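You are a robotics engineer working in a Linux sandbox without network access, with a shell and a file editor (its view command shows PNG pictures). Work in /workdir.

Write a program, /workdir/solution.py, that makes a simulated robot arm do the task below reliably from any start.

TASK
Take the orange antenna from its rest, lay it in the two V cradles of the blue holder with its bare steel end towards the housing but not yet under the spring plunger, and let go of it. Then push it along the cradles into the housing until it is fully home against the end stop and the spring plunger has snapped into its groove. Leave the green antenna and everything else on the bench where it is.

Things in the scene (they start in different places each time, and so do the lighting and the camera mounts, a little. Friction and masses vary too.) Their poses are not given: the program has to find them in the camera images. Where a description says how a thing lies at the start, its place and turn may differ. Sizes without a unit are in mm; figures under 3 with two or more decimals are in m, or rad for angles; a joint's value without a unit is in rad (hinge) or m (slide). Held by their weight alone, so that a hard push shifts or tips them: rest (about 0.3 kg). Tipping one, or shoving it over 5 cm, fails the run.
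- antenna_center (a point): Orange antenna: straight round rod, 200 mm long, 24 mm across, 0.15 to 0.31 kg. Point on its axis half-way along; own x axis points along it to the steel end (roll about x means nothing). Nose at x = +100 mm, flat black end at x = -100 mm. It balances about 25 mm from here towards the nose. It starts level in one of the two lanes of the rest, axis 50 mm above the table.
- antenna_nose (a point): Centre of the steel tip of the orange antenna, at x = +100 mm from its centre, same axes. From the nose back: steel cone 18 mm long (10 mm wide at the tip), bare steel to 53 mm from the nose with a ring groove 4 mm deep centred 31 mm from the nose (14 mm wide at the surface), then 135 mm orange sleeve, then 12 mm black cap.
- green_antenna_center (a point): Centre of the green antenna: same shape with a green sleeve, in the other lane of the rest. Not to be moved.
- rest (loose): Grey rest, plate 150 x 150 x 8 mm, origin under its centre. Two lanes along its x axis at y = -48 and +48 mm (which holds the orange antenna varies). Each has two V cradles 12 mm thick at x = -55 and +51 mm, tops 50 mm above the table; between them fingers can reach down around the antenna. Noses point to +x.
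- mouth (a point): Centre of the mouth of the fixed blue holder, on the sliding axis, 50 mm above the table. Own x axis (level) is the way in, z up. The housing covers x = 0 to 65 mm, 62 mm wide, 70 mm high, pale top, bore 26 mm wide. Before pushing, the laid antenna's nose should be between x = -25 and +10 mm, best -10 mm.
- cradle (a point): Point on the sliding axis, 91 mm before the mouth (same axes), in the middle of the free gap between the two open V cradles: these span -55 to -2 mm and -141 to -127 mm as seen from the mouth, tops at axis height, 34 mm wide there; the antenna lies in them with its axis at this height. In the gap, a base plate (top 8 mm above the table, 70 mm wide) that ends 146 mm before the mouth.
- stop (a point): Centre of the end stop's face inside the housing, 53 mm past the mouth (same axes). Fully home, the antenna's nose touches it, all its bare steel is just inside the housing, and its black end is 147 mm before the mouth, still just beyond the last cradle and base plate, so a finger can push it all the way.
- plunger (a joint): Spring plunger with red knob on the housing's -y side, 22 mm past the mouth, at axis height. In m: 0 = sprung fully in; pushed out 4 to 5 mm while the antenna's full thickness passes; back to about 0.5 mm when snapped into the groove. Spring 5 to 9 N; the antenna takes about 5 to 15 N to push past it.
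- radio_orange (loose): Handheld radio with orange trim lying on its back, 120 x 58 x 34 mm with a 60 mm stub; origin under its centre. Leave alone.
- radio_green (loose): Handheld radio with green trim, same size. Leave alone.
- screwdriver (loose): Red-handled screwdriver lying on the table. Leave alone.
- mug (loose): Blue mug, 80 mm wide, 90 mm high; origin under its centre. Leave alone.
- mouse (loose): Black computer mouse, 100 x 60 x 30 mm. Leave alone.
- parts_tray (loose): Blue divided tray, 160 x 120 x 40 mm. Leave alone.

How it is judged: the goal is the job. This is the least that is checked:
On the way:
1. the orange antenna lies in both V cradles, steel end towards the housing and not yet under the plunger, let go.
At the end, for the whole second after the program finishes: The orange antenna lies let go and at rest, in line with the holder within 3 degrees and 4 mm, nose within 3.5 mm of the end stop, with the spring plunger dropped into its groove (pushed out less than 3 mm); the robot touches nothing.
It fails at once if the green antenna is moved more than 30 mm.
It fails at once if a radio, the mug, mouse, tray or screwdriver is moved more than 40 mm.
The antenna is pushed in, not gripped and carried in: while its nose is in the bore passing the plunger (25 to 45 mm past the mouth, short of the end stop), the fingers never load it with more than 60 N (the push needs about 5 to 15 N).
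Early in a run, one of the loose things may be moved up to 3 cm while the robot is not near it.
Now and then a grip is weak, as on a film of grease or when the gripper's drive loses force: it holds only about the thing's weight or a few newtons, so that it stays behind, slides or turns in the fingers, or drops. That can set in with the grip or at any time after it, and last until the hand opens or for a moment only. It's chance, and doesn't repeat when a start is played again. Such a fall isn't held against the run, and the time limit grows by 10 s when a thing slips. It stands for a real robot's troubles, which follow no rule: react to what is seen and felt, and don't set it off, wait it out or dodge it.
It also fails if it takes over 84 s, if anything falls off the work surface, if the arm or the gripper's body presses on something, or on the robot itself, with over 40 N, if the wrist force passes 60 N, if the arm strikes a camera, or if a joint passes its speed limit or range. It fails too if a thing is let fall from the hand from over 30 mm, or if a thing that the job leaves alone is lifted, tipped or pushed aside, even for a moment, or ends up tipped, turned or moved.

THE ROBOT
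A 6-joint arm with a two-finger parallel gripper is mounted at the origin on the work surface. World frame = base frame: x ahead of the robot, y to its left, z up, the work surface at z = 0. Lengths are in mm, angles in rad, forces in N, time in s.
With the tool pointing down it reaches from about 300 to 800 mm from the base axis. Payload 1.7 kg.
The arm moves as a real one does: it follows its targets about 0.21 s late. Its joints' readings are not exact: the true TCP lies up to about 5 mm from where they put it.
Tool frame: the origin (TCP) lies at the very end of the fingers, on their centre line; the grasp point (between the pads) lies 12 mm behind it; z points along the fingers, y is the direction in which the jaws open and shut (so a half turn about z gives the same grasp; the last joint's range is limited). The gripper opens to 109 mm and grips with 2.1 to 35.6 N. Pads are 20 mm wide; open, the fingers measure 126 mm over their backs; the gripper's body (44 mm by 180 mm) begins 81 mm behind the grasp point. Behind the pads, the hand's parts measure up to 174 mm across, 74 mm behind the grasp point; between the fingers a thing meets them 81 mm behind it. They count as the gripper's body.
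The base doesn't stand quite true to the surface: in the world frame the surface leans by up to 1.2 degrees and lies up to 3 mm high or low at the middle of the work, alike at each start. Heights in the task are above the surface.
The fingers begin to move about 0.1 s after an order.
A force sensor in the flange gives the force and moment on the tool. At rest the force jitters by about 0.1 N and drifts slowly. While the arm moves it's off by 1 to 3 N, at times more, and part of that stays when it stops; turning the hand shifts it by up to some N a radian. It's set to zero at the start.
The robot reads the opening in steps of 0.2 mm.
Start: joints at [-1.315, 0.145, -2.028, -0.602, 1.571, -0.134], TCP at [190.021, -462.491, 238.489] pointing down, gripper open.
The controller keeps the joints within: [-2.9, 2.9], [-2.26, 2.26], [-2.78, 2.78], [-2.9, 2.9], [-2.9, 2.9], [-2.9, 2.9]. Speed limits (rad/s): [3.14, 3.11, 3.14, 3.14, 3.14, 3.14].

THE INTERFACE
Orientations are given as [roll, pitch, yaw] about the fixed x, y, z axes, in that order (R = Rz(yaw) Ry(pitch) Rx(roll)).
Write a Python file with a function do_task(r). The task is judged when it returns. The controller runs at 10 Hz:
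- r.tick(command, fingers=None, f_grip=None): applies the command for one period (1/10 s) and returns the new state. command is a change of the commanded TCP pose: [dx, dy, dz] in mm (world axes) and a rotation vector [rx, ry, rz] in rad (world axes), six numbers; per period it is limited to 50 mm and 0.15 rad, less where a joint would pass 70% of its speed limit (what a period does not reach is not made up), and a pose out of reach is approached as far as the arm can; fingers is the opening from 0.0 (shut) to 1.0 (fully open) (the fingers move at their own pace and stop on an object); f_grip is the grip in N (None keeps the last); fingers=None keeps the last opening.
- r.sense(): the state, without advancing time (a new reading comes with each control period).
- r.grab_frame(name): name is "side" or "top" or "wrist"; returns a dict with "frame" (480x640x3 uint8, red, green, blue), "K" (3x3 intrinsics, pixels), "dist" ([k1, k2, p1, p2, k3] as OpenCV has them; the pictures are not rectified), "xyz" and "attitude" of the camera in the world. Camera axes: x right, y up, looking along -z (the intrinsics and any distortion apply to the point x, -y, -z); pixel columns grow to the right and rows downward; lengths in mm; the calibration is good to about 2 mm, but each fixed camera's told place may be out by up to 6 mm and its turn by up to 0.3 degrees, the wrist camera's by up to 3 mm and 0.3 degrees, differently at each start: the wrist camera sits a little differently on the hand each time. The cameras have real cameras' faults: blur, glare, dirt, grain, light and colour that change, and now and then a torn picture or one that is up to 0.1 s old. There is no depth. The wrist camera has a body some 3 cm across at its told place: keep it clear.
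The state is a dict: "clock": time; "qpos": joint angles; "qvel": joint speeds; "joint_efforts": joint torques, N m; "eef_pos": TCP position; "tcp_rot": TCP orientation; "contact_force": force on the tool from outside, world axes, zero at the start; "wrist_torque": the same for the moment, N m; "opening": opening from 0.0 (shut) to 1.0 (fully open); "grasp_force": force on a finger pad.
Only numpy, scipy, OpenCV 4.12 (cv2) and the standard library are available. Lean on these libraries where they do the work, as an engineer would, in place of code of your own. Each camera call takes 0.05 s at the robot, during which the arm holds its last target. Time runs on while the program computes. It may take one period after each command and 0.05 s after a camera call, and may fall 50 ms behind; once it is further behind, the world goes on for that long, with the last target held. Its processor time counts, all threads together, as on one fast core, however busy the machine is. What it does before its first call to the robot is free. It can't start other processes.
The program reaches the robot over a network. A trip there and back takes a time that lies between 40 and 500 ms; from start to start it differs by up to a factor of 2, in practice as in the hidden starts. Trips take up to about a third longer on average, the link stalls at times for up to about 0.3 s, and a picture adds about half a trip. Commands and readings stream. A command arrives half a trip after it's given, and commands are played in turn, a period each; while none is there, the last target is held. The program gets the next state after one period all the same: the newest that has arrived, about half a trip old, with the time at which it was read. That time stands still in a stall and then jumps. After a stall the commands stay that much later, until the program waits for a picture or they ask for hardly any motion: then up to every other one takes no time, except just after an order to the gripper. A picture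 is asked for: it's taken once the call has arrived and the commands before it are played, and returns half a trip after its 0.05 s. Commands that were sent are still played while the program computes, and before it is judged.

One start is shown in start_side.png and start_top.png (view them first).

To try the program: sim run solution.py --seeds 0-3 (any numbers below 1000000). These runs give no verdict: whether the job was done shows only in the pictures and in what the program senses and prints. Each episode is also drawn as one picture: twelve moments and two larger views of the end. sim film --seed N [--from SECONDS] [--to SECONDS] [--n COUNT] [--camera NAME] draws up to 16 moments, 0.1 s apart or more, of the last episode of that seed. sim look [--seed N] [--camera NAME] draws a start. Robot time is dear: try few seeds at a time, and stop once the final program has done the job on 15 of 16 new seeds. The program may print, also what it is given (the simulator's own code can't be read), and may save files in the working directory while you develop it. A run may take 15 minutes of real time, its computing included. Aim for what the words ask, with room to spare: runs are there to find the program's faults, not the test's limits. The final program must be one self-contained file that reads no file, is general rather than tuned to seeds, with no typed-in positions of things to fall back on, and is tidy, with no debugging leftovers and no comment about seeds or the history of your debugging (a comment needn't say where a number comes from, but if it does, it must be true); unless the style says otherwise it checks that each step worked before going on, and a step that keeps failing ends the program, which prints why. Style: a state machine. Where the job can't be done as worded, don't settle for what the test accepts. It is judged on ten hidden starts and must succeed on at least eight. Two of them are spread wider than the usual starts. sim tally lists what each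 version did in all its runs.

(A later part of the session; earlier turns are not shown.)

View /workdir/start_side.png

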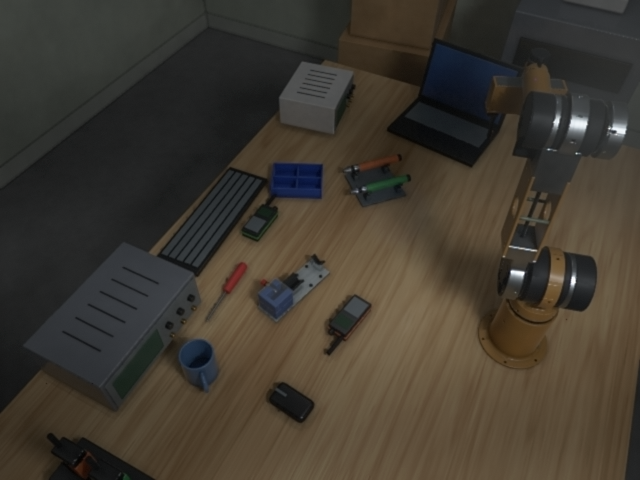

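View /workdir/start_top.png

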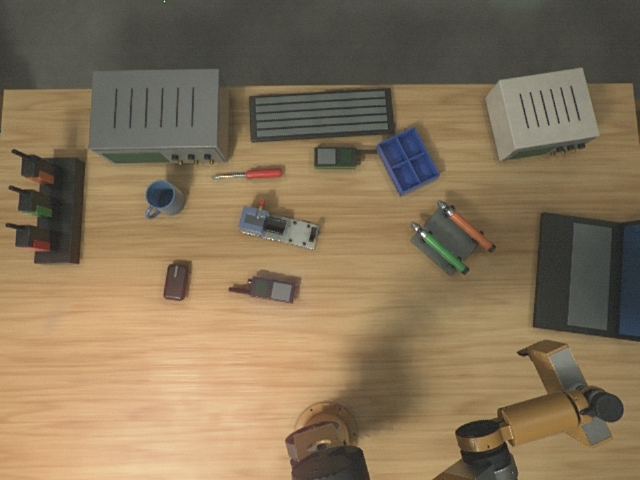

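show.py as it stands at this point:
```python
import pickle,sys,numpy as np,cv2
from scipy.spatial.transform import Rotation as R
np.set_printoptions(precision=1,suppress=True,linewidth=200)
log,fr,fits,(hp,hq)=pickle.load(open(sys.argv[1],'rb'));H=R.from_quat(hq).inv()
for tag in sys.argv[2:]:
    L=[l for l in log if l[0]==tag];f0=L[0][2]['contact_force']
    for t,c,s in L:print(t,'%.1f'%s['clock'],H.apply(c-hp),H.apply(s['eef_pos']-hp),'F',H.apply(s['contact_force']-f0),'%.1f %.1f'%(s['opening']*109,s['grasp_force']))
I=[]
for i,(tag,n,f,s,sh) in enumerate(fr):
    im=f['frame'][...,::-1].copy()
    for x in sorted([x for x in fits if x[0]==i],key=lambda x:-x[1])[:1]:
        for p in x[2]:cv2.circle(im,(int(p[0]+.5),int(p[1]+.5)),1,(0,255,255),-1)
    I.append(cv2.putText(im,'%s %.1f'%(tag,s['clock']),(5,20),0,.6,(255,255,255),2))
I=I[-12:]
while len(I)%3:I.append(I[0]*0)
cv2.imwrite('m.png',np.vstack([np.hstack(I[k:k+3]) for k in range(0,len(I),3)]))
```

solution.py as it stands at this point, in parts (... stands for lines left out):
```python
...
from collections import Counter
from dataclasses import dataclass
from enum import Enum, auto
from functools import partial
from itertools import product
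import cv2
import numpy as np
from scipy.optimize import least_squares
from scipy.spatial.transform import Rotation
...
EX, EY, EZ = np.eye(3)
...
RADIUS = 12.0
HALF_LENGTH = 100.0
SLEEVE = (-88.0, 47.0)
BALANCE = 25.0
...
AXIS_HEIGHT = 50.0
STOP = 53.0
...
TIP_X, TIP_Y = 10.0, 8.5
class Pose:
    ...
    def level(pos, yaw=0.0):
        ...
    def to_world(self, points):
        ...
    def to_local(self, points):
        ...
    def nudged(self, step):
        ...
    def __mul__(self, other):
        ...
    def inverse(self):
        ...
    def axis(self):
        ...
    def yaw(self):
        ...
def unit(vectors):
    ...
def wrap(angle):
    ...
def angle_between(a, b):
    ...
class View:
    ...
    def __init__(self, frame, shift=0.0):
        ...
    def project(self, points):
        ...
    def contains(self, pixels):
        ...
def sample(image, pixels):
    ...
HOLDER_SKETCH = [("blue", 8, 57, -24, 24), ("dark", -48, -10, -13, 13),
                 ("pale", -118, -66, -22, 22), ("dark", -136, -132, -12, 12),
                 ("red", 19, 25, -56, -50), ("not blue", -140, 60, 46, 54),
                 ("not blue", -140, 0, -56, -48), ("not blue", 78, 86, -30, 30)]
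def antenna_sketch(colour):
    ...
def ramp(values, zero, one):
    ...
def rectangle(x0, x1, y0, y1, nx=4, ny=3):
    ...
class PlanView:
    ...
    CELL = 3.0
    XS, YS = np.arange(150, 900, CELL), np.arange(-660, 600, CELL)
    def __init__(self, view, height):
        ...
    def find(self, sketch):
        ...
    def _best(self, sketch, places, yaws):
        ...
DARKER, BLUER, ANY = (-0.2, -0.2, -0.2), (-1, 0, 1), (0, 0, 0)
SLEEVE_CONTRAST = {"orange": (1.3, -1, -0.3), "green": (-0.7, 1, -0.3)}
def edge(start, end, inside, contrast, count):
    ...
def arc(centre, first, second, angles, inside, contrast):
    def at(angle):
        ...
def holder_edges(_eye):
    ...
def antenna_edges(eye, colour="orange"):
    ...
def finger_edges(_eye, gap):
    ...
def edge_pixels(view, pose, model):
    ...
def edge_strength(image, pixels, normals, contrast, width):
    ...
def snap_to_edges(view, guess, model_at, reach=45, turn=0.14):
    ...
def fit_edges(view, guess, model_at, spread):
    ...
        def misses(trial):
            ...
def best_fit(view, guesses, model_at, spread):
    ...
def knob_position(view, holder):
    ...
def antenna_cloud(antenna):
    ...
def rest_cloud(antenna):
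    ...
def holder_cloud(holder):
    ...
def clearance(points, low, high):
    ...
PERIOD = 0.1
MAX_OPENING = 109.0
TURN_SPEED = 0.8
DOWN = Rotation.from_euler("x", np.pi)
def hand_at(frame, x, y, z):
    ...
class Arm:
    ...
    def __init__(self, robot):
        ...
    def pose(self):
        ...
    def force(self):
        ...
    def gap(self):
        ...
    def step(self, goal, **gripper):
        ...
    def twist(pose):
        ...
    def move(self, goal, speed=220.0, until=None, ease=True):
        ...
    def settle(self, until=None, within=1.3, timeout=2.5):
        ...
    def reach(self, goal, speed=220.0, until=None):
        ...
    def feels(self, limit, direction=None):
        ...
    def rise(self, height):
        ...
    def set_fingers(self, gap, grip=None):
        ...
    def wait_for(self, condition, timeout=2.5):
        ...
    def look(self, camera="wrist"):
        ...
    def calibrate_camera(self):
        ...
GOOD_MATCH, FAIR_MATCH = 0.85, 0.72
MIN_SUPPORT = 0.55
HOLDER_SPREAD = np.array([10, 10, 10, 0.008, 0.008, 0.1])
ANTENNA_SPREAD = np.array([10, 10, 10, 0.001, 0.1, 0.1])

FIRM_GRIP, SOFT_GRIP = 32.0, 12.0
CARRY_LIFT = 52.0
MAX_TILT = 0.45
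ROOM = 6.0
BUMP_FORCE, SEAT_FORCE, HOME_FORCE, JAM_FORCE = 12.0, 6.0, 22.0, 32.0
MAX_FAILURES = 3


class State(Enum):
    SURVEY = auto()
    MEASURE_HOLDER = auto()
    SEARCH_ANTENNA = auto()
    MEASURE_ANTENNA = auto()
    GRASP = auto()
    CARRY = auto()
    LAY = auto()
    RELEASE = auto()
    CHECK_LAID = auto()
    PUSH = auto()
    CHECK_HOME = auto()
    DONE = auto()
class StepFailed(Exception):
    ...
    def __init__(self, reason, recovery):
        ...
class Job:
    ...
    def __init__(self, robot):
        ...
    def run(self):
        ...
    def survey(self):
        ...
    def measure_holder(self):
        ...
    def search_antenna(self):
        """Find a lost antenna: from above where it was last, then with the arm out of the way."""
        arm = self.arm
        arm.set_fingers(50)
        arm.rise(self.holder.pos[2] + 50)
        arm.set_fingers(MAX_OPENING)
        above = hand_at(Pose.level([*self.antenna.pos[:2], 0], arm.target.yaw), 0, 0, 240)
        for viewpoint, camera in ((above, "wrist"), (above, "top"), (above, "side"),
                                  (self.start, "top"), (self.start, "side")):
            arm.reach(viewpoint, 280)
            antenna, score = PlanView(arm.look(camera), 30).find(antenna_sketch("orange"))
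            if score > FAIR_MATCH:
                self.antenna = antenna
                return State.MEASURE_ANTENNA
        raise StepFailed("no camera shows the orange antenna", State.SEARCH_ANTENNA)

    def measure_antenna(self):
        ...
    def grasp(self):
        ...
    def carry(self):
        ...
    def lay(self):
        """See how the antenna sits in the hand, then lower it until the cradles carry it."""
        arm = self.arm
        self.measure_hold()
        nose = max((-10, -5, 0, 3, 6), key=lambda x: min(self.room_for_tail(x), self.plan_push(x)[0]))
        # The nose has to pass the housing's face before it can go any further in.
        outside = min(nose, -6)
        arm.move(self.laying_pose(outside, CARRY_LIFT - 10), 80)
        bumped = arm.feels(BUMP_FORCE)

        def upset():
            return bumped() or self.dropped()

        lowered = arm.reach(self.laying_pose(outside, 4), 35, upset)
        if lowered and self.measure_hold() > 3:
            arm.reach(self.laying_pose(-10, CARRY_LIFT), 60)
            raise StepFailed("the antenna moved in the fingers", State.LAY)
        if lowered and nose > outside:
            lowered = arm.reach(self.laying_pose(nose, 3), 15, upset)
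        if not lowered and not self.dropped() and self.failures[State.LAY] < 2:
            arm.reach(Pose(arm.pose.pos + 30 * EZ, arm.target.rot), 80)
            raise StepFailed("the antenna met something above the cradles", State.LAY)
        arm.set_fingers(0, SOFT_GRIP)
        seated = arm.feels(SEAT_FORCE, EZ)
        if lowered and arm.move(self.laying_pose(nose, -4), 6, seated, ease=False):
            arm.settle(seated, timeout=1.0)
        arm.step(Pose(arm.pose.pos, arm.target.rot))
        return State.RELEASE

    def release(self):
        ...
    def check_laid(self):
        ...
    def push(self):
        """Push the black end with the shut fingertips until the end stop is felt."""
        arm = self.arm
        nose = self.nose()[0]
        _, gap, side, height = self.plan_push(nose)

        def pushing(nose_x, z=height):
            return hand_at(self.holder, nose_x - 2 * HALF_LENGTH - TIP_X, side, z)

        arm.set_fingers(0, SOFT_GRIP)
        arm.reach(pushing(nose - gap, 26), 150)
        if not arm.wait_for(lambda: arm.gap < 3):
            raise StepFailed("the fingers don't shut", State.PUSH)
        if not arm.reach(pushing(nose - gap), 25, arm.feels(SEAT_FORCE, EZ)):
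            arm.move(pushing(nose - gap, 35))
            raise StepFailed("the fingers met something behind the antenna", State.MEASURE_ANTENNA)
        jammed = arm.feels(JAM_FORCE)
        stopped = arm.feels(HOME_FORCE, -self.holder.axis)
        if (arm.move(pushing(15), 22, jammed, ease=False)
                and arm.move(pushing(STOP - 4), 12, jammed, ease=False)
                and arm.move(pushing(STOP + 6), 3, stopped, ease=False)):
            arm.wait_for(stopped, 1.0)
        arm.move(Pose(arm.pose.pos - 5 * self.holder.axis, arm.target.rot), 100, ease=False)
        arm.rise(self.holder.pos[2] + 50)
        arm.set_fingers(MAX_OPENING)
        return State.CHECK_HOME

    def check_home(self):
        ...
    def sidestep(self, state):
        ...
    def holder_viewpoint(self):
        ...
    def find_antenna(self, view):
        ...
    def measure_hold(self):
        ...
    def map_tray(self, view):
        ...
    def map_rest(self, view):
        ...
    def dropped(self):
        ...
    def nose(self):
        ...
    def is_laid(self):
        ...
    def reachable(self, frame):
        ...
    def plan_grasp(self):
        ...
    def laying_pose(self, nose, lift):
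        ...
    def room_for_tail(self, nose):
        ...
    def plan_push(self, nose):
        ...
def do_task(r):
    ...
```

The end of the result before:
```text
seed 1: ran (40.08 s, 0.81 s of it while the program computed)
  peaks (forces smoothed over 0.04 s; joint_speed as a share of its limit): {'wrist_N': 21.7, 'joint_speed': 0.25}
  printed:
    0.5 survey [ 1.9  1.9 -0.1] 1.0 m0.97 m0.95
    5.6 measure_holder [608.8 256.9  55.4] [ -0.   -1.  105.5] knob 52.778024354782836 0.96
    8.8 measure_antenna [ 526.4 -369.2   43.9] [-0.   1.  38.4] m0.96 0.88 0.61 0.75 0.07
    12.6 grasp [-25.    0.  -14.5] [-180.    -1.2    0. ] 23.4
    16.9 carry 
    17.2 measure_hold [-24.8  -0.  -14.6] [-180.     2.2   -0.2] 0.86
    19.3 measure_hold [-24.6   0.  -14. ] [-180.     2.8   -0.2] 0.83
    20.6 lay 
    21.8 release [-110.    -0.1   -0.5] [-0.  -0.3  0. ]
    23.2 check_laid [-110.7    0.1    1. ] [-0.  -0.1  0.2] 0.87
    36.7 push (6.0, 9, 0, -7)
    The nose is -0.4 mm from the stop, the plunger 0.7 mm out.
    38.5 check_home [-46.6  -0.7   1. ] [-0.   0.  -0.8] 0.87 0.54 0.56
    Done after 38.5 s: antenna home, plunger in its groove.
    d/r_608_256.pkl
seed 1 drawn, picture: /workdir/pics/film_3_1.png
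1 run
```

```bash
cd /workdir; python3 show.py d/r_608_256.pkl grasp lay release push
```

View /workdir/m.png

```text
grasp 9.2 [-568.9  255.7  100. ] [-568.9  255.7   99.9] F [0. 0. 0.] 109.0 0.0
grasp 9.3 [-569.   254.5   97.2] [-568.9  255.7  100. ] F [ 0.4  0.1 -0. ] 109.0 0.0
grasp 9.4 [-569.2  251.1   89.2] [-568.9  255.7   99.9] F [ 0.1  0.  -0.1] 106.5 0.0
grasp 9.5 [-569.6  246.    77.3] [-568.9  255.7   99.7] F [ 0.2 -0.  -0.1] 93.1 0.0
grasp 9.6 [-570.   240.    63.2] [-568.7  255.8   97.2] F [ 0.2 -0.1  1. ] 77.8 0.0
grasp 9.7 [-570.4  234.    49.1] [-569.6  255.1   92.8] F [-0.6 -0.4  0. ] 64.8 0.0
grasp 9.8 [-570.7  228.9   37.2] [-570.6  250.3   82.8] F [-1.5  0.6  1.7] 53.2 0.0
grasp 9.9 [-570.9  225.5   29.2] [-570.4  244.6   70.2] F [-1.   0.   0.4] 52.1 0.0
grasp 10.0 [-571.   224.3   26.4] [-570.3  238.9   56.4] F [-0.2 -0.  -0.8] 51.9 0.0
grasp 10.1 [-571.   224.3   26.4] [-570.3  234.2   44.5] F [-1.  -1.4 -0.1] 51.9 0.0
grasp 10.2 [-571.   224.3   26.4] [-570.3  230.    34.4] F [ 0.1 -0.4  0.9] 51.9 0.0
grasp 10.3 [-571.   224.3   26.4] [-570.4  227.    28.8] F [-1.2 -0.5  0. ] 51.9 0.0
grasp 10.4 [-571.   224.3   26.4] [-570.8  225.3   27.3] F [-0.5  0.1 -0. ] 51.9 0.0
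grasp 10.5 [-571.   224.3   26.4] [-571.2  224.6   27.5] F [-0.4 -0.1  0.1] 51.9 0.0
grasp 10.6 [-571.   224.3   25.6] [-571.3  224.4   27.4] F [-0.2 -0.  -0. ] 51.9 0.0
grasp 10.7 [-571.1  224.3   23.1] [-571.2  224.3   27.1] F [-0.5  0.2  0.1] 51.9 0.0
grasp 10.8 [-571.2  224.3   19.2] [-571.1  224.3   26.8] F [-0.3 -0.1  0.2] 51.9 0.0
grasp 10.9 [-571.3  224.3   14.2] [-571.2  224.2   26.1] F [-0.2 -0.2  0.1] 51.9 0.0
grasp 11.0 [-571.4  224.3    8.4] [-571.3  224.1   24.7] F [-0.5 -0.1  0.5] 51.9 0.0
grasp 11.1 [-571.5  224.3    2.5] [-571.6  223.9   21.9] F [-0.2  0.7  1.1] 51.9 0.0
grasp 11.2 [-571.6  224.3   -3.3] [-571.8  223.9   17.9] F [-0.2  0.1  0.6] 51.9 0.0
grasp 11.3 [-571.7  224.3   -8.3] [-572.1  223.7   13.1] F [-0.3 -0.1  0.3] 51.9 0.0
grasp 11.4 [-571.7  224.3  -12.2] [-572.3  223.6    7.8] F [-0.8 -0.5 -0.3] 51.9 0.0
grasp 11.5 [-571.8  224.3  -14.7] [-572.4  223.6    2.1] F [-0.8 -0.2 -0.3] 51.9 0.0
grasp 11.6 [-571.8  224.3  -15.6] [-572.4  223.7   -3.4] F [-0.1  0.7  0. ] 51.9 0.0
grasp 11.7 [-571.8  224.3  -15.6] [-572.1  223.9   -8. ] F [-1.1  0.7 -0.4] 51.9 0.0
grasp 11.8 [-571.8  224.3  -15.6] [-571.9  224.2  -11.9] F [-0.5 -0.4 -0.5] 51.9 0.0
grasp 11.9 [-571.8  224.3  -15.6] [-571.8  224.3  -14.2] F [-0.4 -0.2  0.4] 51.9 0.0
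grasp 12.0 [-571.8  224.3  -15.6] [-571.8  224.3  -14.9] F [-1.  -0.2 -0. ] 51.9 0.0
grasp 12.1 [-571.8  224.3  -15.6] [-571.9  224.2  -15.1] F [-1.  -0.2  0. ] 51.9 0.0
grasp 12.2 [-571.8  224.3  -15.6] [-571.9  224.2  -15.2] F [-0.6 -0.1  0.3] 51.9 0.0
grasp 12.3 [-571.8  224.3  -15.6] [-571.9  224.3  -15.3] F [-0.7 -0.2  0.5] 50.8 0.0
grasp 12.4 [-571.8  224.3  -15.6] [-571.8  224.3  -15.4] F [-1.  -0.3  0.2] 38.6 0.0
grasp 12.5 [-571.8  224.3  -15.6] [-571.8  224.3  -15.5] F [-0.7  0.1  0.5] 24.7 0.0
grasp 12.6 [-571.8  224.3  -15.6] [-571.8  224.3  -15.5] F [ 0.8 -0.2  1.7] 23.4 32.0
lay 17.3 [-85.    0.   35.1] [-84.8   0.1  37.9] F [0. 0. 0.] 23.4 32.0
lay 17.4 [-85.6  -0.   29.3] [-84.8   0.1  37.9] F [ 0.2  0.1 -0.1] 23.4 32.0
lay 17.5 [-85.9  -0.   26.4] [-84.5   0.1  37.6] F [-0.1 -0.4  0. ] 23.4 32.0
lay 17.6 [-85.9  -0.   25.6] [-85.    0.9  35.5] F [0.5 0.8 0.3] 23.4 32.0
lay 17.7 [-85.9  -0.   23.4] [-85.3   0.   32.2] F [ 1.1 -1.  -0. ] 23.4 32.0
lay 17.8 [-85.9  -0.   19.8] [-85.1  -0.7  29. ] F [ 0.6 -0.3 -0.6] 23.4 32.0
lay 17.9 [-85.9  -0.   15.3] [-85.2  -1.2  27.2] F [ 0.6 -0.8  0.1] 23.4 32.0
lay 18.0 [-85.9  -0.   10.1] [-85.5  -0.9  25.3] F [0.6 0.  0.2] 23.4 32.0
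lay 18.1 [-85.9  -0.    4.7] [-85.8  -0.7  22.8] F [ 0.4 -0.9  0.3] 23.4 32.0
lay 18.2 [-85.9  -0.   -0.5] [-85.9  -0.5  18.5] F [ 0.  -0.4  0.9] 23.4 32.0
lay 18.3 [-85.9  -0.   -5. ] [-85.9  -0.3  13.6] F [ 0.5 -0.8 -0.2] 23.4 32.0
lay 18.4 [-85.9  -0.   -8.6] [-85.9  -0.1   8.3] F [ 0.1 -0.1  0.1] 23.4 32.0
lay 18.5 [-85.9  -0.  -10.8] [-85.9  -0.    3. ] F [ 0.8 -0.1  0.6] 23.4 32.0
lay 18.6 [-85.9  -0.  -11.6] [-85.9   0.   -1.5] F [ 0.9 -0.6  0.1] 23.4 32.0
lay 18.7 [-85.9  -0.  -11.6] [-85.8   0.1  -5.9] F [-0.3 -0.2 -0. ] 23.4 32.0
lay 18.8 [-85.9  -0.  -11.6] [-85.8   0.1  -8.7] F [ 0.3 -0.4 -0.2] 23.4 32.0
lay 18.9 [-85.9  -0.  -11.6] [-85.8   0.1 -10.5] F [-0.2 -0.3 -0.1] 23.4 32.0
lay 19.0 [-85.9  -0.  -11.6] [-85.8  -0.  -11.2] F [-0.1 -0.1  0.2] 23.4 32.0
lay 19.4 [-85.9  -0.  -11.6] [-85.8  -0.1 -11.5] F [-0.1 -0.4  0.1] 23.4 32.0
lay 19.5 [-85.9  -0.  -12.2] [-85.8  -0.1 -11.6] F [-0.4 -0.2 -0.1] 23.7 12.0
lay 19.6 [-85.9  -0.  -12.8] [-85.9  -0.  -11.6] F [-0.1 -0.2  0.1] 23.7 12.0
lay 19.7 [-85.9  -0.  -13.4] [-85.8  -0.  -11.7] F [ 0.  -0.1 -0. ] 23.7 12.0
lay 19.8 [-85.9  -0.  -14. ] [-86.  -0. -12.] F [-0.3 -0.3  0.1] 23.7 12.0
lay 19.9 [-86.   -0.  -14.6] [-86.1  -0.1 -12.4] F [-0.2 -0.2 -0.5] 23.7 12.0
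lay 20.0 [-86.   -0.  -15.1] [-85.9  -0.  -12.9] F [ 0.3 -0.2 -0.1] 23.7 12.0
lay 20.1 [-86.   -0.  -15.7] [-85.8   0.  -13.7] F [0.5 0.1 0.1] 23.7 12.0
lay 20.2 [-86.   -0.  -16.3] [-85.8   0.  -14.2] F [0.6 0.1 0.9] 23.7 12.0
lay 20.3 [-86.1  -0.  -16.9] [-85.9  -0.  -14.7] F [0.2 0.8 1.3] 23.7 12.0
lay 20.4 [-86.1  -0.  -17.5] [-86.   -0.  -15.2] F [0.4 0.8 1.5] 23.7 12.0
lay 20.5 [-86.1  -0.  -18.1] [-86.   -0.1 -15.5] F [ 1.   9.1 10.1] 23.7 12.0
lay 20.6 [-86.   -0.1 -15.5] [-86.   -0.1 -15.6] F [ 0.8 13.9 12.9] 23.7 12.0
release 20.7 [-86.   -0.1 -15.5] [-86.    0.1 -16.2] F [0. 0. 0.] 23.7 12.0
release 20.8 [-86.   -0.1 -15.5] [-86.1   0.1 -16.5] F [-0.2 -0.2  0.6] 23.7 12.0
release 20.9 [-86.   -0.1 -15.5] [-86.1   0.  -16.6] F [ -0.8 -17.3 -13.3] 24.9 0.0
release 21.0 [-86.   -0.1 -15.5] [-86.1  -0.  -16.5] F [ -0.8 -17.4 -12.4] 38.3 0.0
release 21.1 [-86.   -0.1 -15.5] [-86.1   0.  -16.5] F [ -0.8 -17.1 -12.8] 48.4 0.0
release 21.2 [-86.   -0.1 -12. ] [-86.1   0.  -16.5] F [ -1.  -17.2 -13.1] 49.9 0.0
release 21.3 [-85.8  -0.1  -2.5] [-86.1  -0.  -16.5] F [ -1.  -17.  -12.7] 50.0 0.0
release 21.4 [-85.5  -0.1  10.5] [-86.1   0.  -16.5] F [ -0.8 -17.4 -12.7] 50.0 0.0
release 21.5 [-85.3  -0.1  23.5] [-86.    0.4 -15.6] F [ -0.4 -17.1 -13.8] 50.0 0.0
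release 21.6 [-85.1  -0.1  33. ] [-85.9   0.7  -9.2] F [ -1.4 -16.5 -14.5] 50.0 0.0
release 21.7 [-85.1  -0.1  36.5] [-85.7   0.6  -0.3] F [ -0.5 -17.  -12.6] 50.0 0.0
release 21.8 [-85.1  -0.1  36.5] [-85.4   0.6  14. ] F [ -0.6 -17.2 -12. ] 50.0 0.0
push 23.4 [-115.1    0.1   74.9] [-115.     0.1   74.8] F [0. 0. 0.] 109.0 0.0
push 23.5 [-117.9    0.1   73.7] [-115.     0.1   74.8] F [-0.1  0.1 -0.3] 109.0 0.0
push 23.6 [-126.     0.1   70.2] [-115.     0.1   74.8] F [ 0.2  0.2 -0.3] 107.3 0.0
push 23.7 [-138.7    0.1   64.8] [-115.2    0.1   74.8] F [-0.   0.3 -0.1] 95.7 0.0
push 23.8 [-154.7    0.1   58. ] [-116.9    0.2   74.9] F [-0.1 -0.  -0.1] 79.0 0.0
push 23.9 [-172.4    0.1   50.4] [-122.     0.5   74.3] F [ 1.   0.3 -0.5] 63.3 0.0
push 24.0 [-190.1    0.1   42.8] [-131.6    0.    70.6] F [ 1.5 -1.   0.9] 47.6 0.0
push 24.1 [-206.1    0.1   36. ] [-143.7    0.2   64.1] F [0.5 0.5 0.1] 33.2 0.0
push 24.2 [-218.8    0.2   30.6] [-161.     0.2   55.5] F [-0.2  0.5  1.3] 16.2 0.0
push 24.3 [-226.9    0.2   27.1] [-178.1    0.2   47.8] F [-1.3 -0.5  0.2] 2.9 0.0
push 24.4 [-229.7    0.2   25.9] [-194.4    0.2   40.6] F [-0.7  0.6 -0.7] 0.5 0.0
push 24.5 [-229.7    0.2   25.9] [-208.6    0.3   34.5] F [-0.5 -1.1 -0.3] 0.5 0.0
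push 24.6 [-229.7    0.2   25.9] [-216.9    0.3   30.8] F [-0.1  1.1 -0.4] 0.5 0.0
push 24.7 [-229.7    0.2   25.9] [-225.     0.4   27.4] F [ 0.1  0.2 -0.7] 0.5 0.0
push 24.8 [-229.7    0.2   25.9] [-227.8    0.2   26.5] F [ 0.2  0.1 -0.6] 0.5 0.0
push 24.9 [-229.7    0.2   25.9] [-228.6   -0.1   26.5] F [-0.3  0.5  0. ] 0.5 0.0
push 25.0 [-229.7    0.2   25.9] [-228.9   -0.1   26.5] F [-0.2  0.2 -0.3] 0.5 0.0
push 25.1 [-229.7    0.2   25.5] [-229.2   -0.    26.3] F [-0.  -0.2  0.1] 0.5 0.0
push 25.2 [-229.7    0.2   24.3] [-229.4    0.    26.1] F [-0.   0.1  0. ] 0.5 0.0
push 25.3 [-229.7    0.2   22.3] [-229.5    0.1   26. ] F [-0.2  0.1  0.3] 0.5 0.0
push 25.4 [-229.7    0.2   19.7] [-229.7    0.    25.8] F [0.1 0.2 0.1] 0.5 0.0
push 25.5 [-229.7    0.2   16.6] [-229.8   -0.    25.1] F [-0.3  0.3 -0.1] 0.5 0.0
push 25.6 [-229.7    0.2   13.1] [-229.8   -0.2   23.7] F [-0.   0.2  0.1] 0.5 0.0
push 25.7 [-229.7    0.2    9.4] [-229.9   -0.4   22. ] F [-0.6  0.  -0.1] 0.5 0.0
push 25.8 [-229.7    0.2    5.7] [-230.1   -0.7   19.3] F [-0.2  0.5  0. ] 0.5 0.0
push 25.9 [-229.7    0.2    2.3] [-230.2   -1.    16.4] F [-0.1  0.1 -0.2] 0.5 0.0
push 26.0 [-229.7    0.2   -0.9] [-230.4   -1.2   13.4] F [-0.3  0.1 -0.2] 0.5 0.0
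push 26.1 [-229.7    0.2   -3.5] [-230.4   -1.     9.4] F [-0.6 -0.6  0.3] 0.5 0.0
push 26.2 [-229.7    0.2   -5.5] [-230.2   -0.4    5.6] F [-0.3  0.  -0.3] 0.5 0.0
push 26.3 [-229.7    0.2   -6.7] [-230.2   -0.     1.6] F [-0.8  0.1 -0. ] 0.5 0.0
push 26.4 [-229.7    0.2   -7.1] [-230.2    0.1   -1.3] F [-0.3  0.6  0. ] 0.5 0.0
push 26.5 [-229.7    0.2   -7.1] [-230.2    0.2   -3.6] F [ 0.   0.2 -0.3] 0.5 0.0
push 26.6 [-229.7    0.2   -7.1] [-230.2    0.3   -5.5] F [-0.4  0.2 -0.2] 0.5 0.0
push 26.7 [-229.7    0.2   -7.1] [-230.2    0.3   -6.5] F [-0.4  0.3  0.5] 0.5 0.0
push 26.8 [-227.6    0.2   -7.1] [-230.2    0.2   -6.8] F [-0.4  0.3  0.4] 0.5 0.0
push 26.8 [-225.4    0.2   -7.1] [-230.2    0.2   -6.8] F [-0.7  0.6  0.5] 0.5 0.0
push 27.0 [-223.2    0.2   -7.1] [-230.2    0.2   -6.9] F [-0.4  0.4  0.5] 0.5 0.0
push 27.1 [-221.1    0.2   -7.1] [-229.9    0.5   -7.2] F [-0.8  0.3  0.3] 0.5 0.0
push 27.2 [-218.9    0.2   -7.1] [-228.8    0.5   -7.4] F [-0.7  0.3  0.1] 0.5 0.0
push 27.3 [-216.7    0.2   -7.1] [-226.8    0.5   -7.8] F [-0.6 -0.1 -0.1] 0.5 0.0
push 27.4 [-214.6    0.2   -7.1] [-224.5    0.6   -8.4] F [-0.4  0.5  0. ] 0.5 0.0
push 27.5 [-212.4    0.1   -7.1] [-222.1    0.8   -8.9] F [-0.7  0.5 -0.3] 0.5 0.0
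push 27.6 [-210.2    0.1   -7.1] [-220.1    0.8   -9.3] F [-2.1  0.8  1.2] 0.5 0.8
push 27.7 [-208.1    0.1   -7.1] [-218.1    0.8   -9.2] F [-2.4  0.5  0.8] 0.5 0.6
push 27.8 [-205.9    0.1   -7.1] [-215.7    0.9   -8.8] F [-1.3  0.3 -0.5] 0.5 0.4
push 27.9 [-203.7    0.1   -7.1] [-213.4    0.6   -8.1] F [-1.6  0.1 -0.7] 0.5 0.4
push 28.0 [-201.6    0.1   -7.1] [-211.3    0.5   -7.7] F [-1.9  0.2 -1. ] 0.5 0.5
push 28.1 [-199.4    0.1   -7.1] [-209.4    0.4   -7.4] F [-1.9 -0.2 -0.8] 0.5 0.4
push 28.2 [-197.2    0.1   -7.1] [-207.     0.3   -7.3] F [-1.5  0.4 -0.8] 0.5 0.5
push 28.3 [-195.1    0.1   -7.1] [-205.     0.2   -7.2] F [-2.6  0.5 -0.9] 0.5 0.5
push 28.4 [-193.9    0.1   -7.1] [-203.4    0.2   -7.2] F [-2.2 -0.2 -0.8] 0.5 0.5
push 28.5 [-192.7    0.1   -7.1] [-200.4    0.2   -7.2] F [-2.   0.2 -0.4] 0.5 0.5
push 28.6 [-191.6    0.1   -7.1] [-198.3    0.2   -7.2] F [-2.2  0.3 -0.7] 0.5 0.5
push 28.7 [-190.4    0.1   -7.1] [-196.2    0.2   -7.2] F [-1.3  0.3 -1.1] 0.5 0.5
push 28.8 [-189.2    0.1   -7.1] [-194.6    0.1   -7.1] F [-1.8 -0.2 -0.5] 0.5 0.5
push 28.9 [-188.     0.1   -7.1] [-193.4    0.2   -7.2] F [-1.9  0.3 -0.5] 0.5 0.5
push 29.0 [-186.9    0.1   -7.1] [-192.2    0.1   -7.1] F [-1.6  0.2 -0.8] 0.5 0.5
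push 29.1 [-185.7    0.1   -7.1] [-191.     0.1   -7.1] F [-1.9  0.  -0.7] 0.5 0.5
push 29.2 [-184.5    0.1   -7.1] [-189.8    0.1   -7.1] F [-1.2  0.4 -0.6] 0.5 0.5
push 29.3 [-183.3    0.1   -7.1] [-188.6    0.1   -7.1] F [-1.6  0.4 -0.8] 0.5 0.5
push 29.4 [-182.2    0.1   -7.1] [-187.4    0.1   -7.1] F [-1.5  0.5 -0.5] 0.5 0.5
push 29.5 [-181.     0.1   -7.1] [-186.2    0.1   -7.1] F [-1.6  0.5 -0.6] 0.5 0.5
push 29.6 [-179.8    0.1   -7.1] [-185.1    0.1   -7.1] F [-2.9 -0.4 -0.7] 0.5 0.9
push 29.7 [-178.7    0.1   -7.1] [-184.2   -0.1   -6.8] F [-3.9 -0.9 -0.8] 0.5 1.6
push 29.8 [-177.5    0.1   -7.1] [-183.2   -0.1   -6.8] F [-3.5 -0.  -0.8] 0.5 1.4
push 29.9 [-176.3    0.1   -7.1] [-182.1    0.1   -7. ] F [-5.6 -0.4 -0.9] 0.5 2.4
push 30.0 [-175.1    0.1   -7.1] [-181.1    0.1   -7. ] F [-6.1 -0.4 -1. ] 0.5 2.6
push 30.1 [-174.     0.1   -7.1] [-179.9    0.1   -7. ] F [-6.4  0.1 -0.5] 0.5 2.8
push 30.2 [-172.8    0.1   -7.1] [-178.8    0.1   -7. ] F [-6.2  0.2 -1. ] 0.5 2.9
push 30.3 [-171.6    0.1   -7.1] [-177.7    0.1   -7. ] F [-6.9 -0.1 -0.8] 0.5 3.0
push 30.4 [-170.5    0.1   -7.1] [-176.6    0.1   -7. ] F [-6.6 -0.3 -0.5] 0.5 3.1
push 30.5 [-169.3    0.1   -7.1] [-175.6    0.1   -7. ] F [-7.2 -0.5 -0.8] 0.5 3.3
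push 30.6 [-168.1    0.1   -7.1] [-174.6    0.1   -7. ] F [-7.7 -0.6 -0.9] 0.5 3.4
push 30.7 [-166.9    0.1   -7.1] [-173.4    0.1   -6.9] F [-7.4 -0.2 -0.6] 0.5 3.5
push 30.8 [-165.8    0.1   -7.1] [-172.     0.1   -7. ] F [-5.2  0.4 -0.2] 0.5 2.2
push 30.9 [-164.6    0.1   -7.1] [-170.6    0.2   -7.1] F [-7.3  0.3 -0.7] 0.5 3.2
push 31.0 [-163.4    0.1   -7.1] [-169.2    0.2   -7.1] F [-5.8 -0.3 -0.7] 0.5 2.2
push 31.1 [-162.2    0.1   -7.1] [-167.7    0.2   -7.1] F [-4.8 -0.5 -1. ] 0.5 2.1
push 31.2 [-161.1    0.1   -7.1] [-166.5    0.2   -7.1] F [-4.8  0.1 -0.5] 0.5 2.1
push 31.3 [-160.8    0.1   -7.1] [-165.     0.1   -7.2] F [-3.5 -0.1 -0.4] 0.5 1.2
push 31.4 [-160.5    0.1   -7.1] [-163.1    0.2   -7.3] F [-4.1  0.9  0.3] 0.5 1.4
push 31.5 [-160.2    0.1   -7.1] [-161.9    0.2   -7.3] F [-1.3  0.9  0.3] 0.5 0.4
push 31.6 [-159.9    0.1   -7.1] [-160.8   -0.    -7.1] F [-1.4  0.7  0. ] 0.5 0.2
push 31.7 [-159.6    0.1   -7.1] [-160.2   -0.    -7.2] F [-0.6  0.6 -0.3] 0.5 0.0
push 31.8 [-159.3    0.1   -7.1] [-160.1    0.1   -7.2] F [-0.6  0.5 -0.3] 0.5 0.0
push 31.9 [-159.     0.1   -7.1] [-160.     0.1   -7.2] F [-0.7  0.9 -0.2] 0.5 0.0
push 32.0 [-158.7    0.1   -7.1] [-159.9    0.2   -7.2] F [-0.3  0.6 -0.1] 0.5 0.0
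push 32.1 [-158.4    0.1   -7.1] [-159.6    0.2   -7.2] F [-0.6  0.5 -0.5] 0.5 0.0
push 32.2 [-158.1    0.1   -7.1] [-159.4   -0.    -7. ] F [-0.6  0.6 -0.2] 0.5 0.0
push 32.3 [-157.8    0.1   -7.1] [-159.1    0.    -7. ] F [-0.7  0.6 -0.3] 0.5 0.0
push 32.4 [-157.5    0.1   -7.1] [-158.8    0.    -7.1] F [-0.6  0.5 -0.3] 0.5 0.0
push 32.5 [-157.2    0.1   -7.1] [-158.6    0.1   -7.1] F [-0.5  0.7 -0.1] 0.5 0.0
push 32.6 [-157.     0.1   -7.1] [-158.4    0.1   -7.1] F [-1.6  0.3 -0.3] 0.5 0.5
push 32.7 [-156.7    0.1   -7.1] [-158.3    0.1   -7.1] F [-2.2  0.6 -0.5] 0.5 0.8
push 32.8 [-156.4    0.1   -7.1] [-158.1    0.2   -7.1] F [-2.7  0.8 -0.4] 0.5 1.1
push 32.9 [-156.1    0.1   -7.1] [-157.9    0.2   -7.2] F [-3.1  0.7 -0.2] 0.5 1.3
push 33.0 [-155.8    0.1   -7.1] [-157.6    0.3   -7.2] F [-3.5  0.6 -0.1] 0.5 1.4
push 33.1 [-155.5    0.1   -7.1] [-157.2    0.3   -7.2] F [-3.2  0.8 -0.3] 0.5 1.4
push 33.2 [-155.2    0.1   -7.1] [-157.1    0.2   -7.2] F [-5.7  0.6 -0.5] 0.5 2.4
push 33.3 [-154.9    0.1   -7.1] [-157.     0.2   -7.1] F [-6.8  1.  -1.1] 0.5 3.0
push 33.4 [-154.6    0.1   -7.1] [-157.     0.2   -7.1] F [-7.3  1.1 -0.8] 0.5 3.3
push 33.5 [-154.3    0.1   -7.1] [-157.     0.2   -7.1] F [-7.8  0.9 -0.8] 0.5 3.6
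push 33.6 [-154.     0.1   -7.1] [-157.     0.2   -7.1] F [-8.6  1.1 -0.8] 0.5 4.0
push 33.7 [-153.7    0.1   -7.1] [-157.     0.2   -7.1] F [-9.3  0.9 -0.8] 0.5 4.4
push 33.8 [-153.4    0.1   -7.1] [-157.     0.2   -7. ] F [-10.4   0.9  -0.9] 0.5 4.8
push 33.9 [-153.1    0.1   -7.1] [-157.     0.2   -7.1] F [-11.1   1.4  -1. ] 0.5 5.1
push 34.0 [-152.8    0.1   -7.1] [-157.     0.2   -7. ] F [-11.7   1.   -0.8] 0.5 5.5
push 34.1 [-152.5    0.1   -7.1] [-157.     0.3   -7.1] F [-12.7   1.   -0.7] 0.5 5.9
push 34.2 [-152.2    0.1   -7.1] [-157.     0.3   -6.9] F [-13.2   1.1  -1.3] 0.5 6.2
push 34.3 [-152.     0.1   -7.1] [-157.     0.3   -6.8] F [-14.    1.3  -1.3] 0.5 6.6
push 34.4 [-151.7    0.1   -7.1] [-157.     0.3   -6.8] F [-14.9   1.3  -1.1] 0.5 7.0
push 34.5 [-151.4    0.1   -7.1] [-156.9    0.4   -6.8] F [-15.6   1.2  -1.1] 0.5 7.4
push 34.6 [-151.1    0.1   -7.1] [-156.9    0.4   -6.7] F [-16.2   1.3  -0.9] 0.5 7.7
push 34.7 [-151.1    0.1   -7.1] [-156.9    0.4   -6.7] F [-17.    1.2  -1.1] 0.5 8.1
push 34.8 [-151.1    0.1   -7.1] [-156.9    0.4   -6.7] F [-17.8   1.2  -1.2] 0.5 8.5
push 34.9 [-151.1    0.1   -7.1] [-156.9    0.4   -6.6] F [-18.6   1.4  -1.3] 0.5 8.8
push 35.0 [-151.1    0.1   -7.1] [-156.9    0.3   -6.5] F [-19.1   1.4  -1.1] 0.5 9.1
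push 35.1 [-151.1    0.1   -7.1] [-156.9    0.4   -6.5] F [-19.    1.6  -1.3] 0.5 9.2
push 35.2 [-151.1    0.1   -7.1] [-156.9    0.4   -6.5] F [-19.2   1.4  -1.1] 0.5 9.2
push 35.3 [-151.1    0.1   -7.1] [-156.9    0.4   -6.5] F [-19.2   1.3  -1.1] 0.5 9.2
push 35.4 [-151.1    0.1   -7.1] [-156.9    0.3   -6.5] F [-19.2   1.1  -1.1] 0.5 9.2
push 35.5 [-151.1    0.1   -7.1] [-156.9    0.4   -6.6] F [-19.1   1.3  -1.1] 0.5 9.2
push 35.6 [-151.1    0.1   -7.1] [-156.9    0.4   -6.5] F [-19.2   1.4  -1.1] 0.5 9.2
push 35.7 [-154.7    0.2   -6.9] [-156.9    0.4   -6.5] F [-19.1   1.6  -0.9] 0.5 9.2
push 35.8 [-158.3    0.3   -6.7] [-156.9    0.4   -6.5] F [-19.5   1.5  -0.9] 0.5 9.2
push 35.9 [-161.9    0.4   -6.5] [-156.9    0.4   -6.6] F [-19.1   1.1  -1.1] 0.5 9.2
push 36.0 [-161.9    0.4   -3.6] [-156.9    0.4   -6.5] F [-18.9   1.6  -1. ] 0.5 9.2
push 36.1 [-161.7    0.4    4.6] [-156.9    0.4   -6.5] F [-18.2   1.4  -1.1] 0.5 8.7
push 36.2 [-161.5    0.4   16.6] [-157.     0.3   -6.6] F [-8.3  1.4 -0.9] 0.5 3.9
push 36.3 [-161.3    0.4   29.8] [-157.1    0.2   -6.5] F [-2.2  1.2 -1.6] 0.5 0.9
push 36.4 [-161.     0.4   41.7] [-157.7    0.2   -4.1] F [-1.2  0.  -0.1] 0.5 0.0
push 36.5 [-160.9    0.4   49.9] [-158.7    1.3    1.3] F [-0.8  0.3 -1. ] 0.5 0.0
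push 36.6 [-160.8    0.4   52.9] [-159.7    1.3   11.4] F [-0.5  1.5 -0.4] 0.5 0.0
push 36.7 [-160.8    0.4   52.9] [-160.5    0.3   24.4] F [-1.1  0.3  0.9] 0.5 0.0
```

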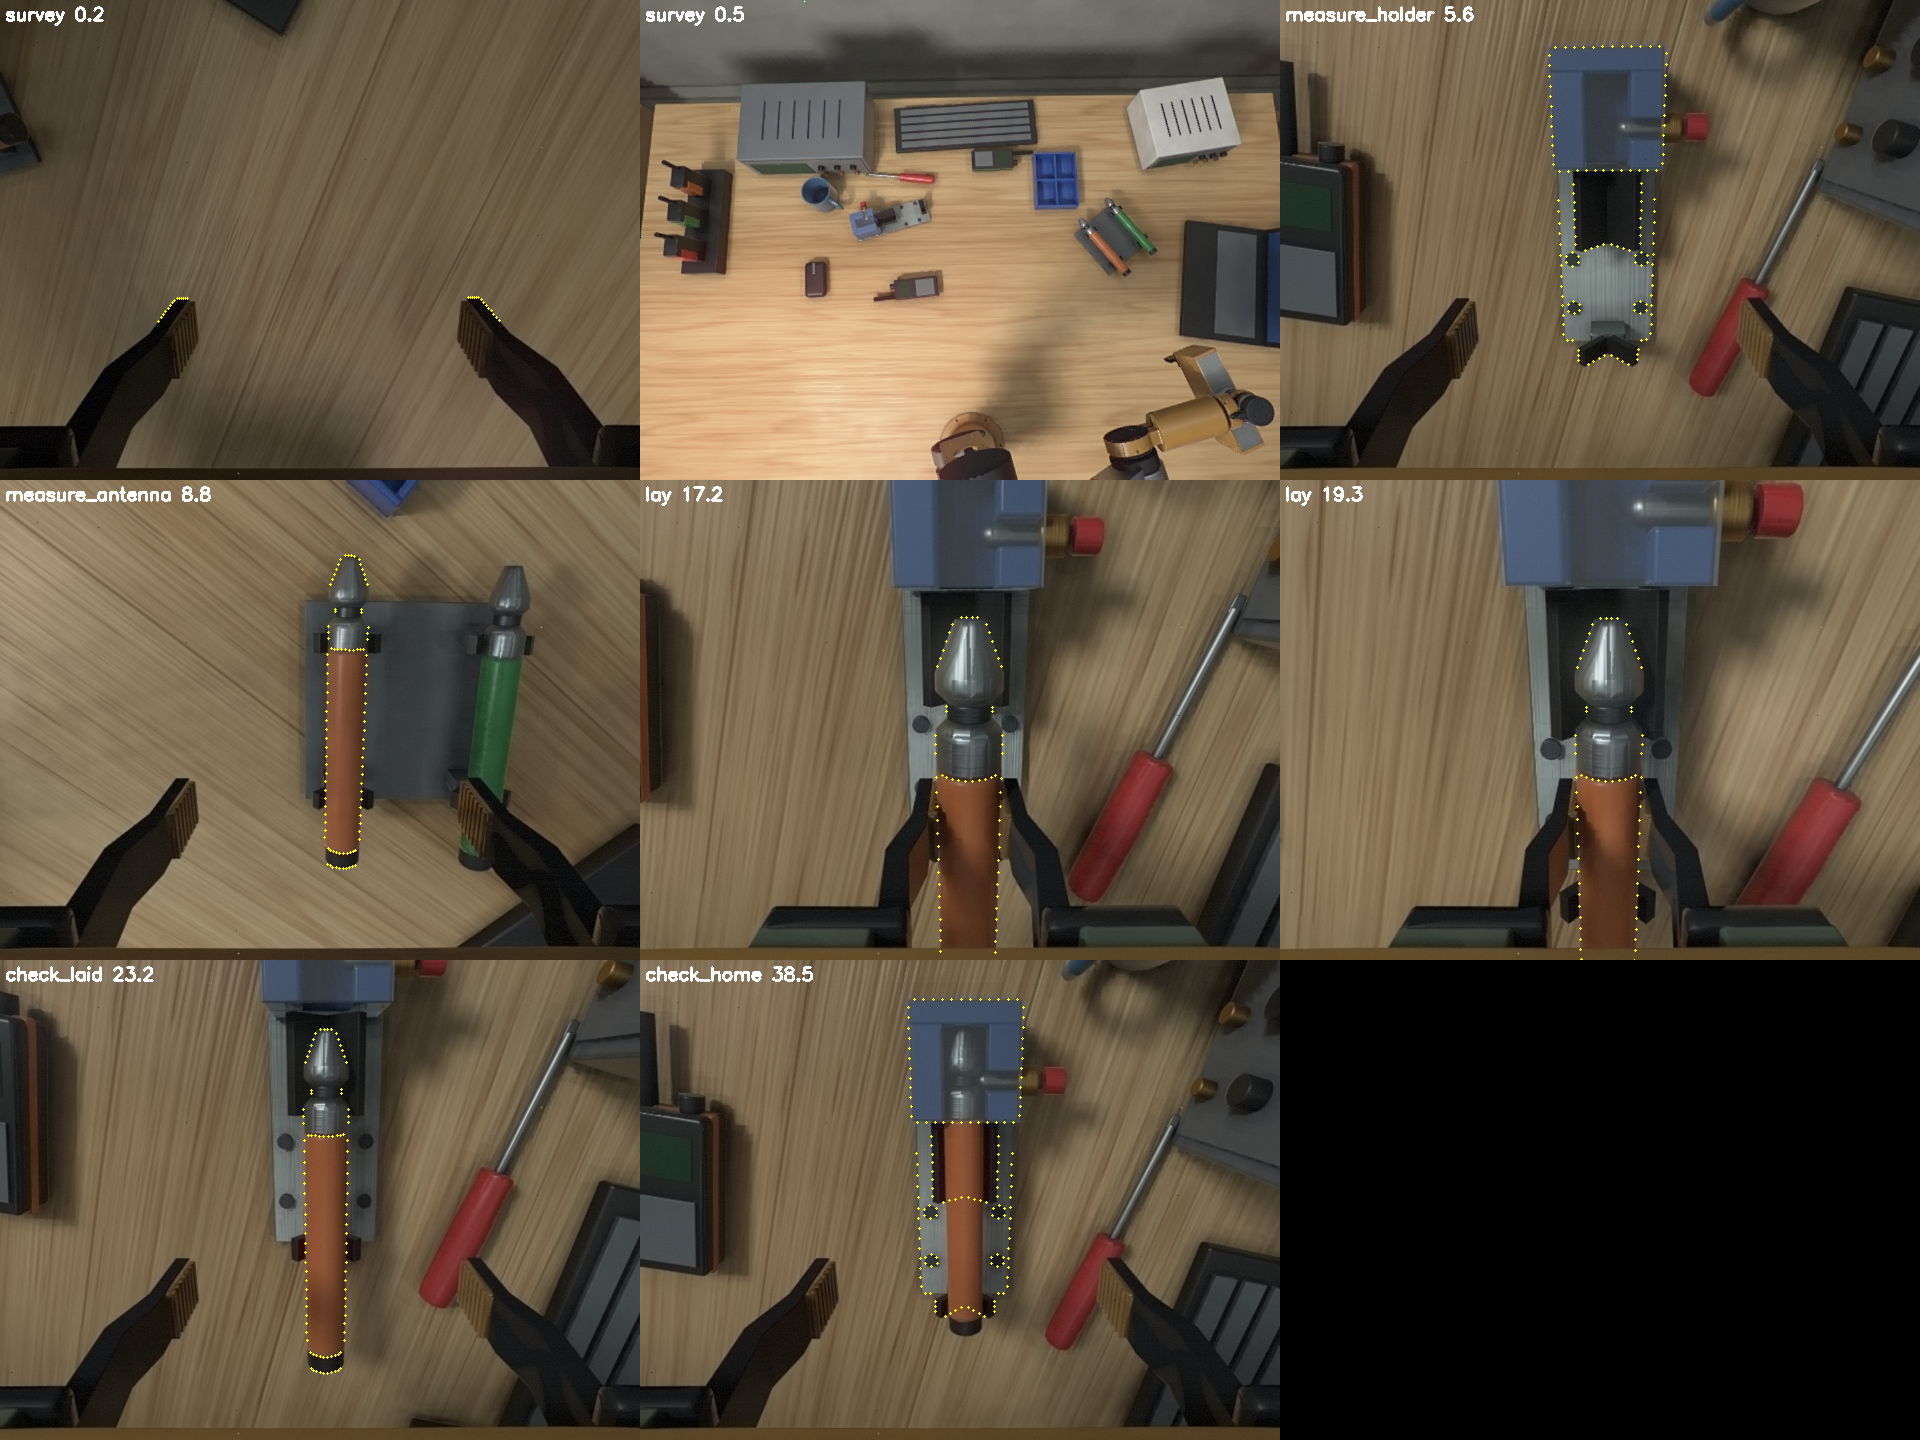

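```bash
cd /workdir; python3 - <<'E'
s=open('ctl.py').read()
a=s.index('        stopped = arm.feels(HOME_FORCE');b=s.index('        arm.rise(self.holder.pos[2] + 50)\n        arm.set_fingers(MAX_OPENING)\n        return State.CHECK_HOME')
s=s[:a]+'''        resisted = arm.feels(HOME_FORCE, -self.holder.axis)

        def stopped():
            to_go = (pushing(STOP).pos - arm.pose.pos) @ self.holder.axis
            return jammed() or (resisted() and to_go < 2)

        overtravel = 4 + 2 * self.failures[State.CHECK_HOME]
        if (arm.move(pushing(15), 22, jammed, ease=False)
                and arm.move(pushing(STOP - 1), 14, jammed, ease=False)
                and arm.move(pushing(STOP + overtravel), 6, stopped, ease=False)):
            arm.wait_for(stopped, 2.0)
        # Back off before rising, or friction would lift the black end.
        arm.reach(Pose(arm.pose.pos - 6 * self.holder.axis, arm.target.rot))
'''+s[b:]
s=s.replace("12.0, 6.0, 22.0, 32.0","12.0, 2.5, 12.0, 35.0").replace("self.laying_pose(nose, -4), 6, seated","self.laying_pose(nose, -2), 5, seated").replace("arm.settle(seated, timeout=1.0)","arm.wait_for(seated, 0.7)").replace("25, arm.feels(SEAT_FORCE, EZ)","25, arm.feels(BUMP_FORCE / 2, EZ)")
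open('ctl.py','w').write(s)
E
cat > go.sh <<'E'
cat vis.py ctl.py > solution.py; cat solution.py hooks.py > dev.py; sim run dev.py --seeds $1
E
sh go.sh 6,41,76,120
```

```text
seed 6: ran (32.45 s, 0.63 s of it while the program computed)
  peaks (forces smoothed over 0.04 s; joint_speed as a share of its limit): {'wrist_N': 2.75, 'joint_speed': 0.25}
  printed:
    0.6 survey [ 0.7 -1.   1.4] 1.0 m0.98 m0.98
    5.5 measure_holder [599.9  83.8  56. ] [ 0.1 -1.8 93.4] knob 52.816241451761385 0.99
    8.2 measure_antenna [ 563.1 -268.5   48.2] [-0.  -0.6 25.2] m0.82 0.91 0.67 0.09 0.59
    12.0 grasp [-25.   -0.  -13.7] [-180.     0.5    0. ] 23.4
    15.1 carry 
    15.5 measure_hold [-25.2  -0.2 -10.5] [-180.     1.9    0. ] 0.81
    17.6 measure_hold [-24.2   0.2  -7. ] [-180.     6.    -0.2] 0.74
    19.0 lay 
    19.0 s: LAY failed: the antenna moved in the fingers
    19.4 measure_hold [-25.1  -0.3 -11. ] [-180.     1.1    0.1] 0.85
    21.7 measure_hold [-24.6  -0.1  -9.2] [-180.     3.9    0. ] 0.77
    23.1 lay 
    23.1 s: LAY failed: the antenna moved in the fingers
    23.5 measure_hold [-25.1  -0.3 -11. ] [-180.     1.1    0.1] 0.83
    25.6 measure_hold [-24.5   0.   -8.5] [-180.     4.4   -0.1] 0.74
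    27.0 lay 
    27.0 s: LAY failed: the antenna moved in the fingers
    27.4 measure_hold [-25.1  -0.3 -11. ] [-180.     0.9    0. ] 0.83
    29.5 measure_hold [-24.4   0.1  -7.6] [-180.     5.3   -0.2] 0.73
    30.8 lay 
    30.8 s: LAY failed: the antenna moved in the fingers
    Giving up: LAY keeps failing.
    d/r_599_83.pkl
seed 41: ran (37.77 s, 0.92 s of it while the program computed)
  peaks (forces smoothed over 0.04 s; joint_speed as a share of its limit): {'wrist_N': 17.75, 'joint_speed': 0.21}
  printed:
    0.4 survey [-0.9 -0.1  1.6] 1.0 m0.86 m0.99
    5.6 measure_holder [660.2  62.4  52.2] [ -0.5  -0.9 101.5] knob 53.32283139036081 0.96
    8.4 measure_antenna [ 464.  -318.8   45.6] [ 0.  -0.1 46.1] m0.97 0.76 0.61 0.8 0.09
    12.3 grasp [-25.   0. -14.] [-180.    -0.1    0. ] 23.4
    15.5 carry 
    15.8 measure_hold [-24.6  -0.1 -14.1] [-180.     0.5   -0.1] 0.74
    17.8 measure_hold [-23.7   0.1 -12.9] [-180.     2.8   -0.1] 0.69
    20.3 lay 
    21.5 release [-94.1  -0.1  -0.8] [-0.  -0.1  0. ]
    22.9 check_laid [-95.1  -0.3   0.7] [-0.  -0.4 -0.1] 0.76
    34.5 push (np.float64(5.763127515284911), 4, -12, -4)
    The nose is -0.7 mm from the stop, the plunger 0.7 mm out.
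    36.3 check_home [-46.2  -1.8   1.6] [-0.   0.  -1.9] 0.89 0.49 0.48
    Done after 36.3 s: antenna home, plunger in its groove.
    d/r_660_62.pkl
seed 76: ran (37.47 s, 1.56 s of it while the program computed)
  peaks (forces smoothed over 0.04 s; joint_speed as a share of its limit): {'wrist_N': 13.45, 'joint_speed': 0.26}
  printed:
    0.9 survey [1.6 1.4 0.2] 1.0 m0.97 m0.61 m0.53 m0.77
    5.8 measure_holder [584.1 264.1  55.9] [ 0.1 -1.  97.6] knob 52.374948021018675 0.92
    8.9 measure_antenna [ 440.7 -256.9   48.3] [-1.1 -1.4 48.4] m0.81 0.73 0.51 m0.87 0.53 0.57 m0.82 0.55 0.75 0.53 0.56 m0.77 0.63 0.46 0.85 0.1
    13.7 grasp [-24.9   0.2 -13.5] [178.9   1.3   0. ] 23.4
    17.5 carry 
    17.9 measure_hold [-24.2   0.2 -10.5] [178.9   2.8  -0.4] 0.84
    19.8 measure_hold [-24.    0.  -11.8] [178.9   2.2  -0.2] 0.8
    20.9 lay 
    22.1 release [-108.9    0.1    2.5] [-1.1  0.2 -0.1]
    23.5 check_laid [-109.5    0.1    0.8] [-1.1 -0.   0.1] 0.81
    34.1 push (6.0, 9, 0, -7)
    The nose is -0.2 mm from the stop, the plunger 0.9 mm out.
    35.9 check_home [-46.8   0.7   0.4] [0.  0.  0.6] 0.83 0.63 0.61
    Done after 35.9 s: antenna home, plunger in its groove.
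    d/r_584_264.pkl
seed 120: ran (29.79 s, 7.17 s of it while the program computed)
  peaks (forces smoothed over 0.04 s; joint_speed as a share of its limit): {'wrist_N': 0.9, 'joint_speed': 0.25}
  printed:
    0.6 survey [ 0.2  1.4 -1.5] 1.0 m0.99 m0.95
    5.6 measure_holder [616.9  84.8  52.3] [ 0.3 -1.2 95.2] knob 59.275960320219475 0.96
    8.5 measure_antenna [ 564.9 -254.3   50. ] [ 0.   0.  19.5] m0.87 0.23 0.27 m0.85 0.22 0.31 m0.87 0.33 0.24 0.33 0.34 m0.86 0.26 0.3
    8.5 s: MEASURE_ANTENNA failed: only 34% of the antenna's edges are seen
    12.1 search_antenna [ 555.9 -248.3   30. ] [ 0.   0.  19.5] m0.84
    14.6 measure_antenna [ 555.9 -248.3   30. ] [ 0.   0.  19.5] m0.81 0.23 0.28 m0.79 0.3 0.3 m0.82 0.25 0.27 0.3 0.32 m0.81 0.25 0.32
    14.6 s: MEASURE_ANTENNA failed: only 32% of the antenna's edges are seen
    18.4 search_antenna [ 557.7 -249.8   30. ] [ 0.  0. 21.] m0.85
    20.7 measure_antenna [ 557.7 -249.8   30. ] [ 0.  0. 21.] m0.85 0.21 0.29 m0.86 0.23 0.26 m0.87 0.31 0.17 0.32 0.42 m0.86 0.22 0.24
    20.7 s: MEASURE_ANTENNA failed: only 42% of the antenna's edges are seen
    24.6 search_antenna [ 557.7 -249.8   30. ] [ 0.  0. 21.] m0.85
    26.9 measure_antenna [ 557.7 -249.8   30. ] [ 0.  0. 21.] m0.86 0.32 0.29 m0.83 0.26 0.3 m0.86 0.24 0.26 0.27 0.28 m0.83 0.3 0.29
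    26.9 s: MEASURE_ANTENNA failed: only 32% of the antenna's edges are seen
    Giving up: MEASURE_ANTENNA keeps failing.
    d/r_616_84.pkl
seed 6 drawn, picture: /workdir/pics/film_7_6.png
seed 41 drawn, picture: /workdir/pics/film_7_41.png
seed 76 drawn, picture: /workdir/pics/film_7_76.png
seed 120 drawn, picture: /workdir/pics/film_7_120.png
4 run
```

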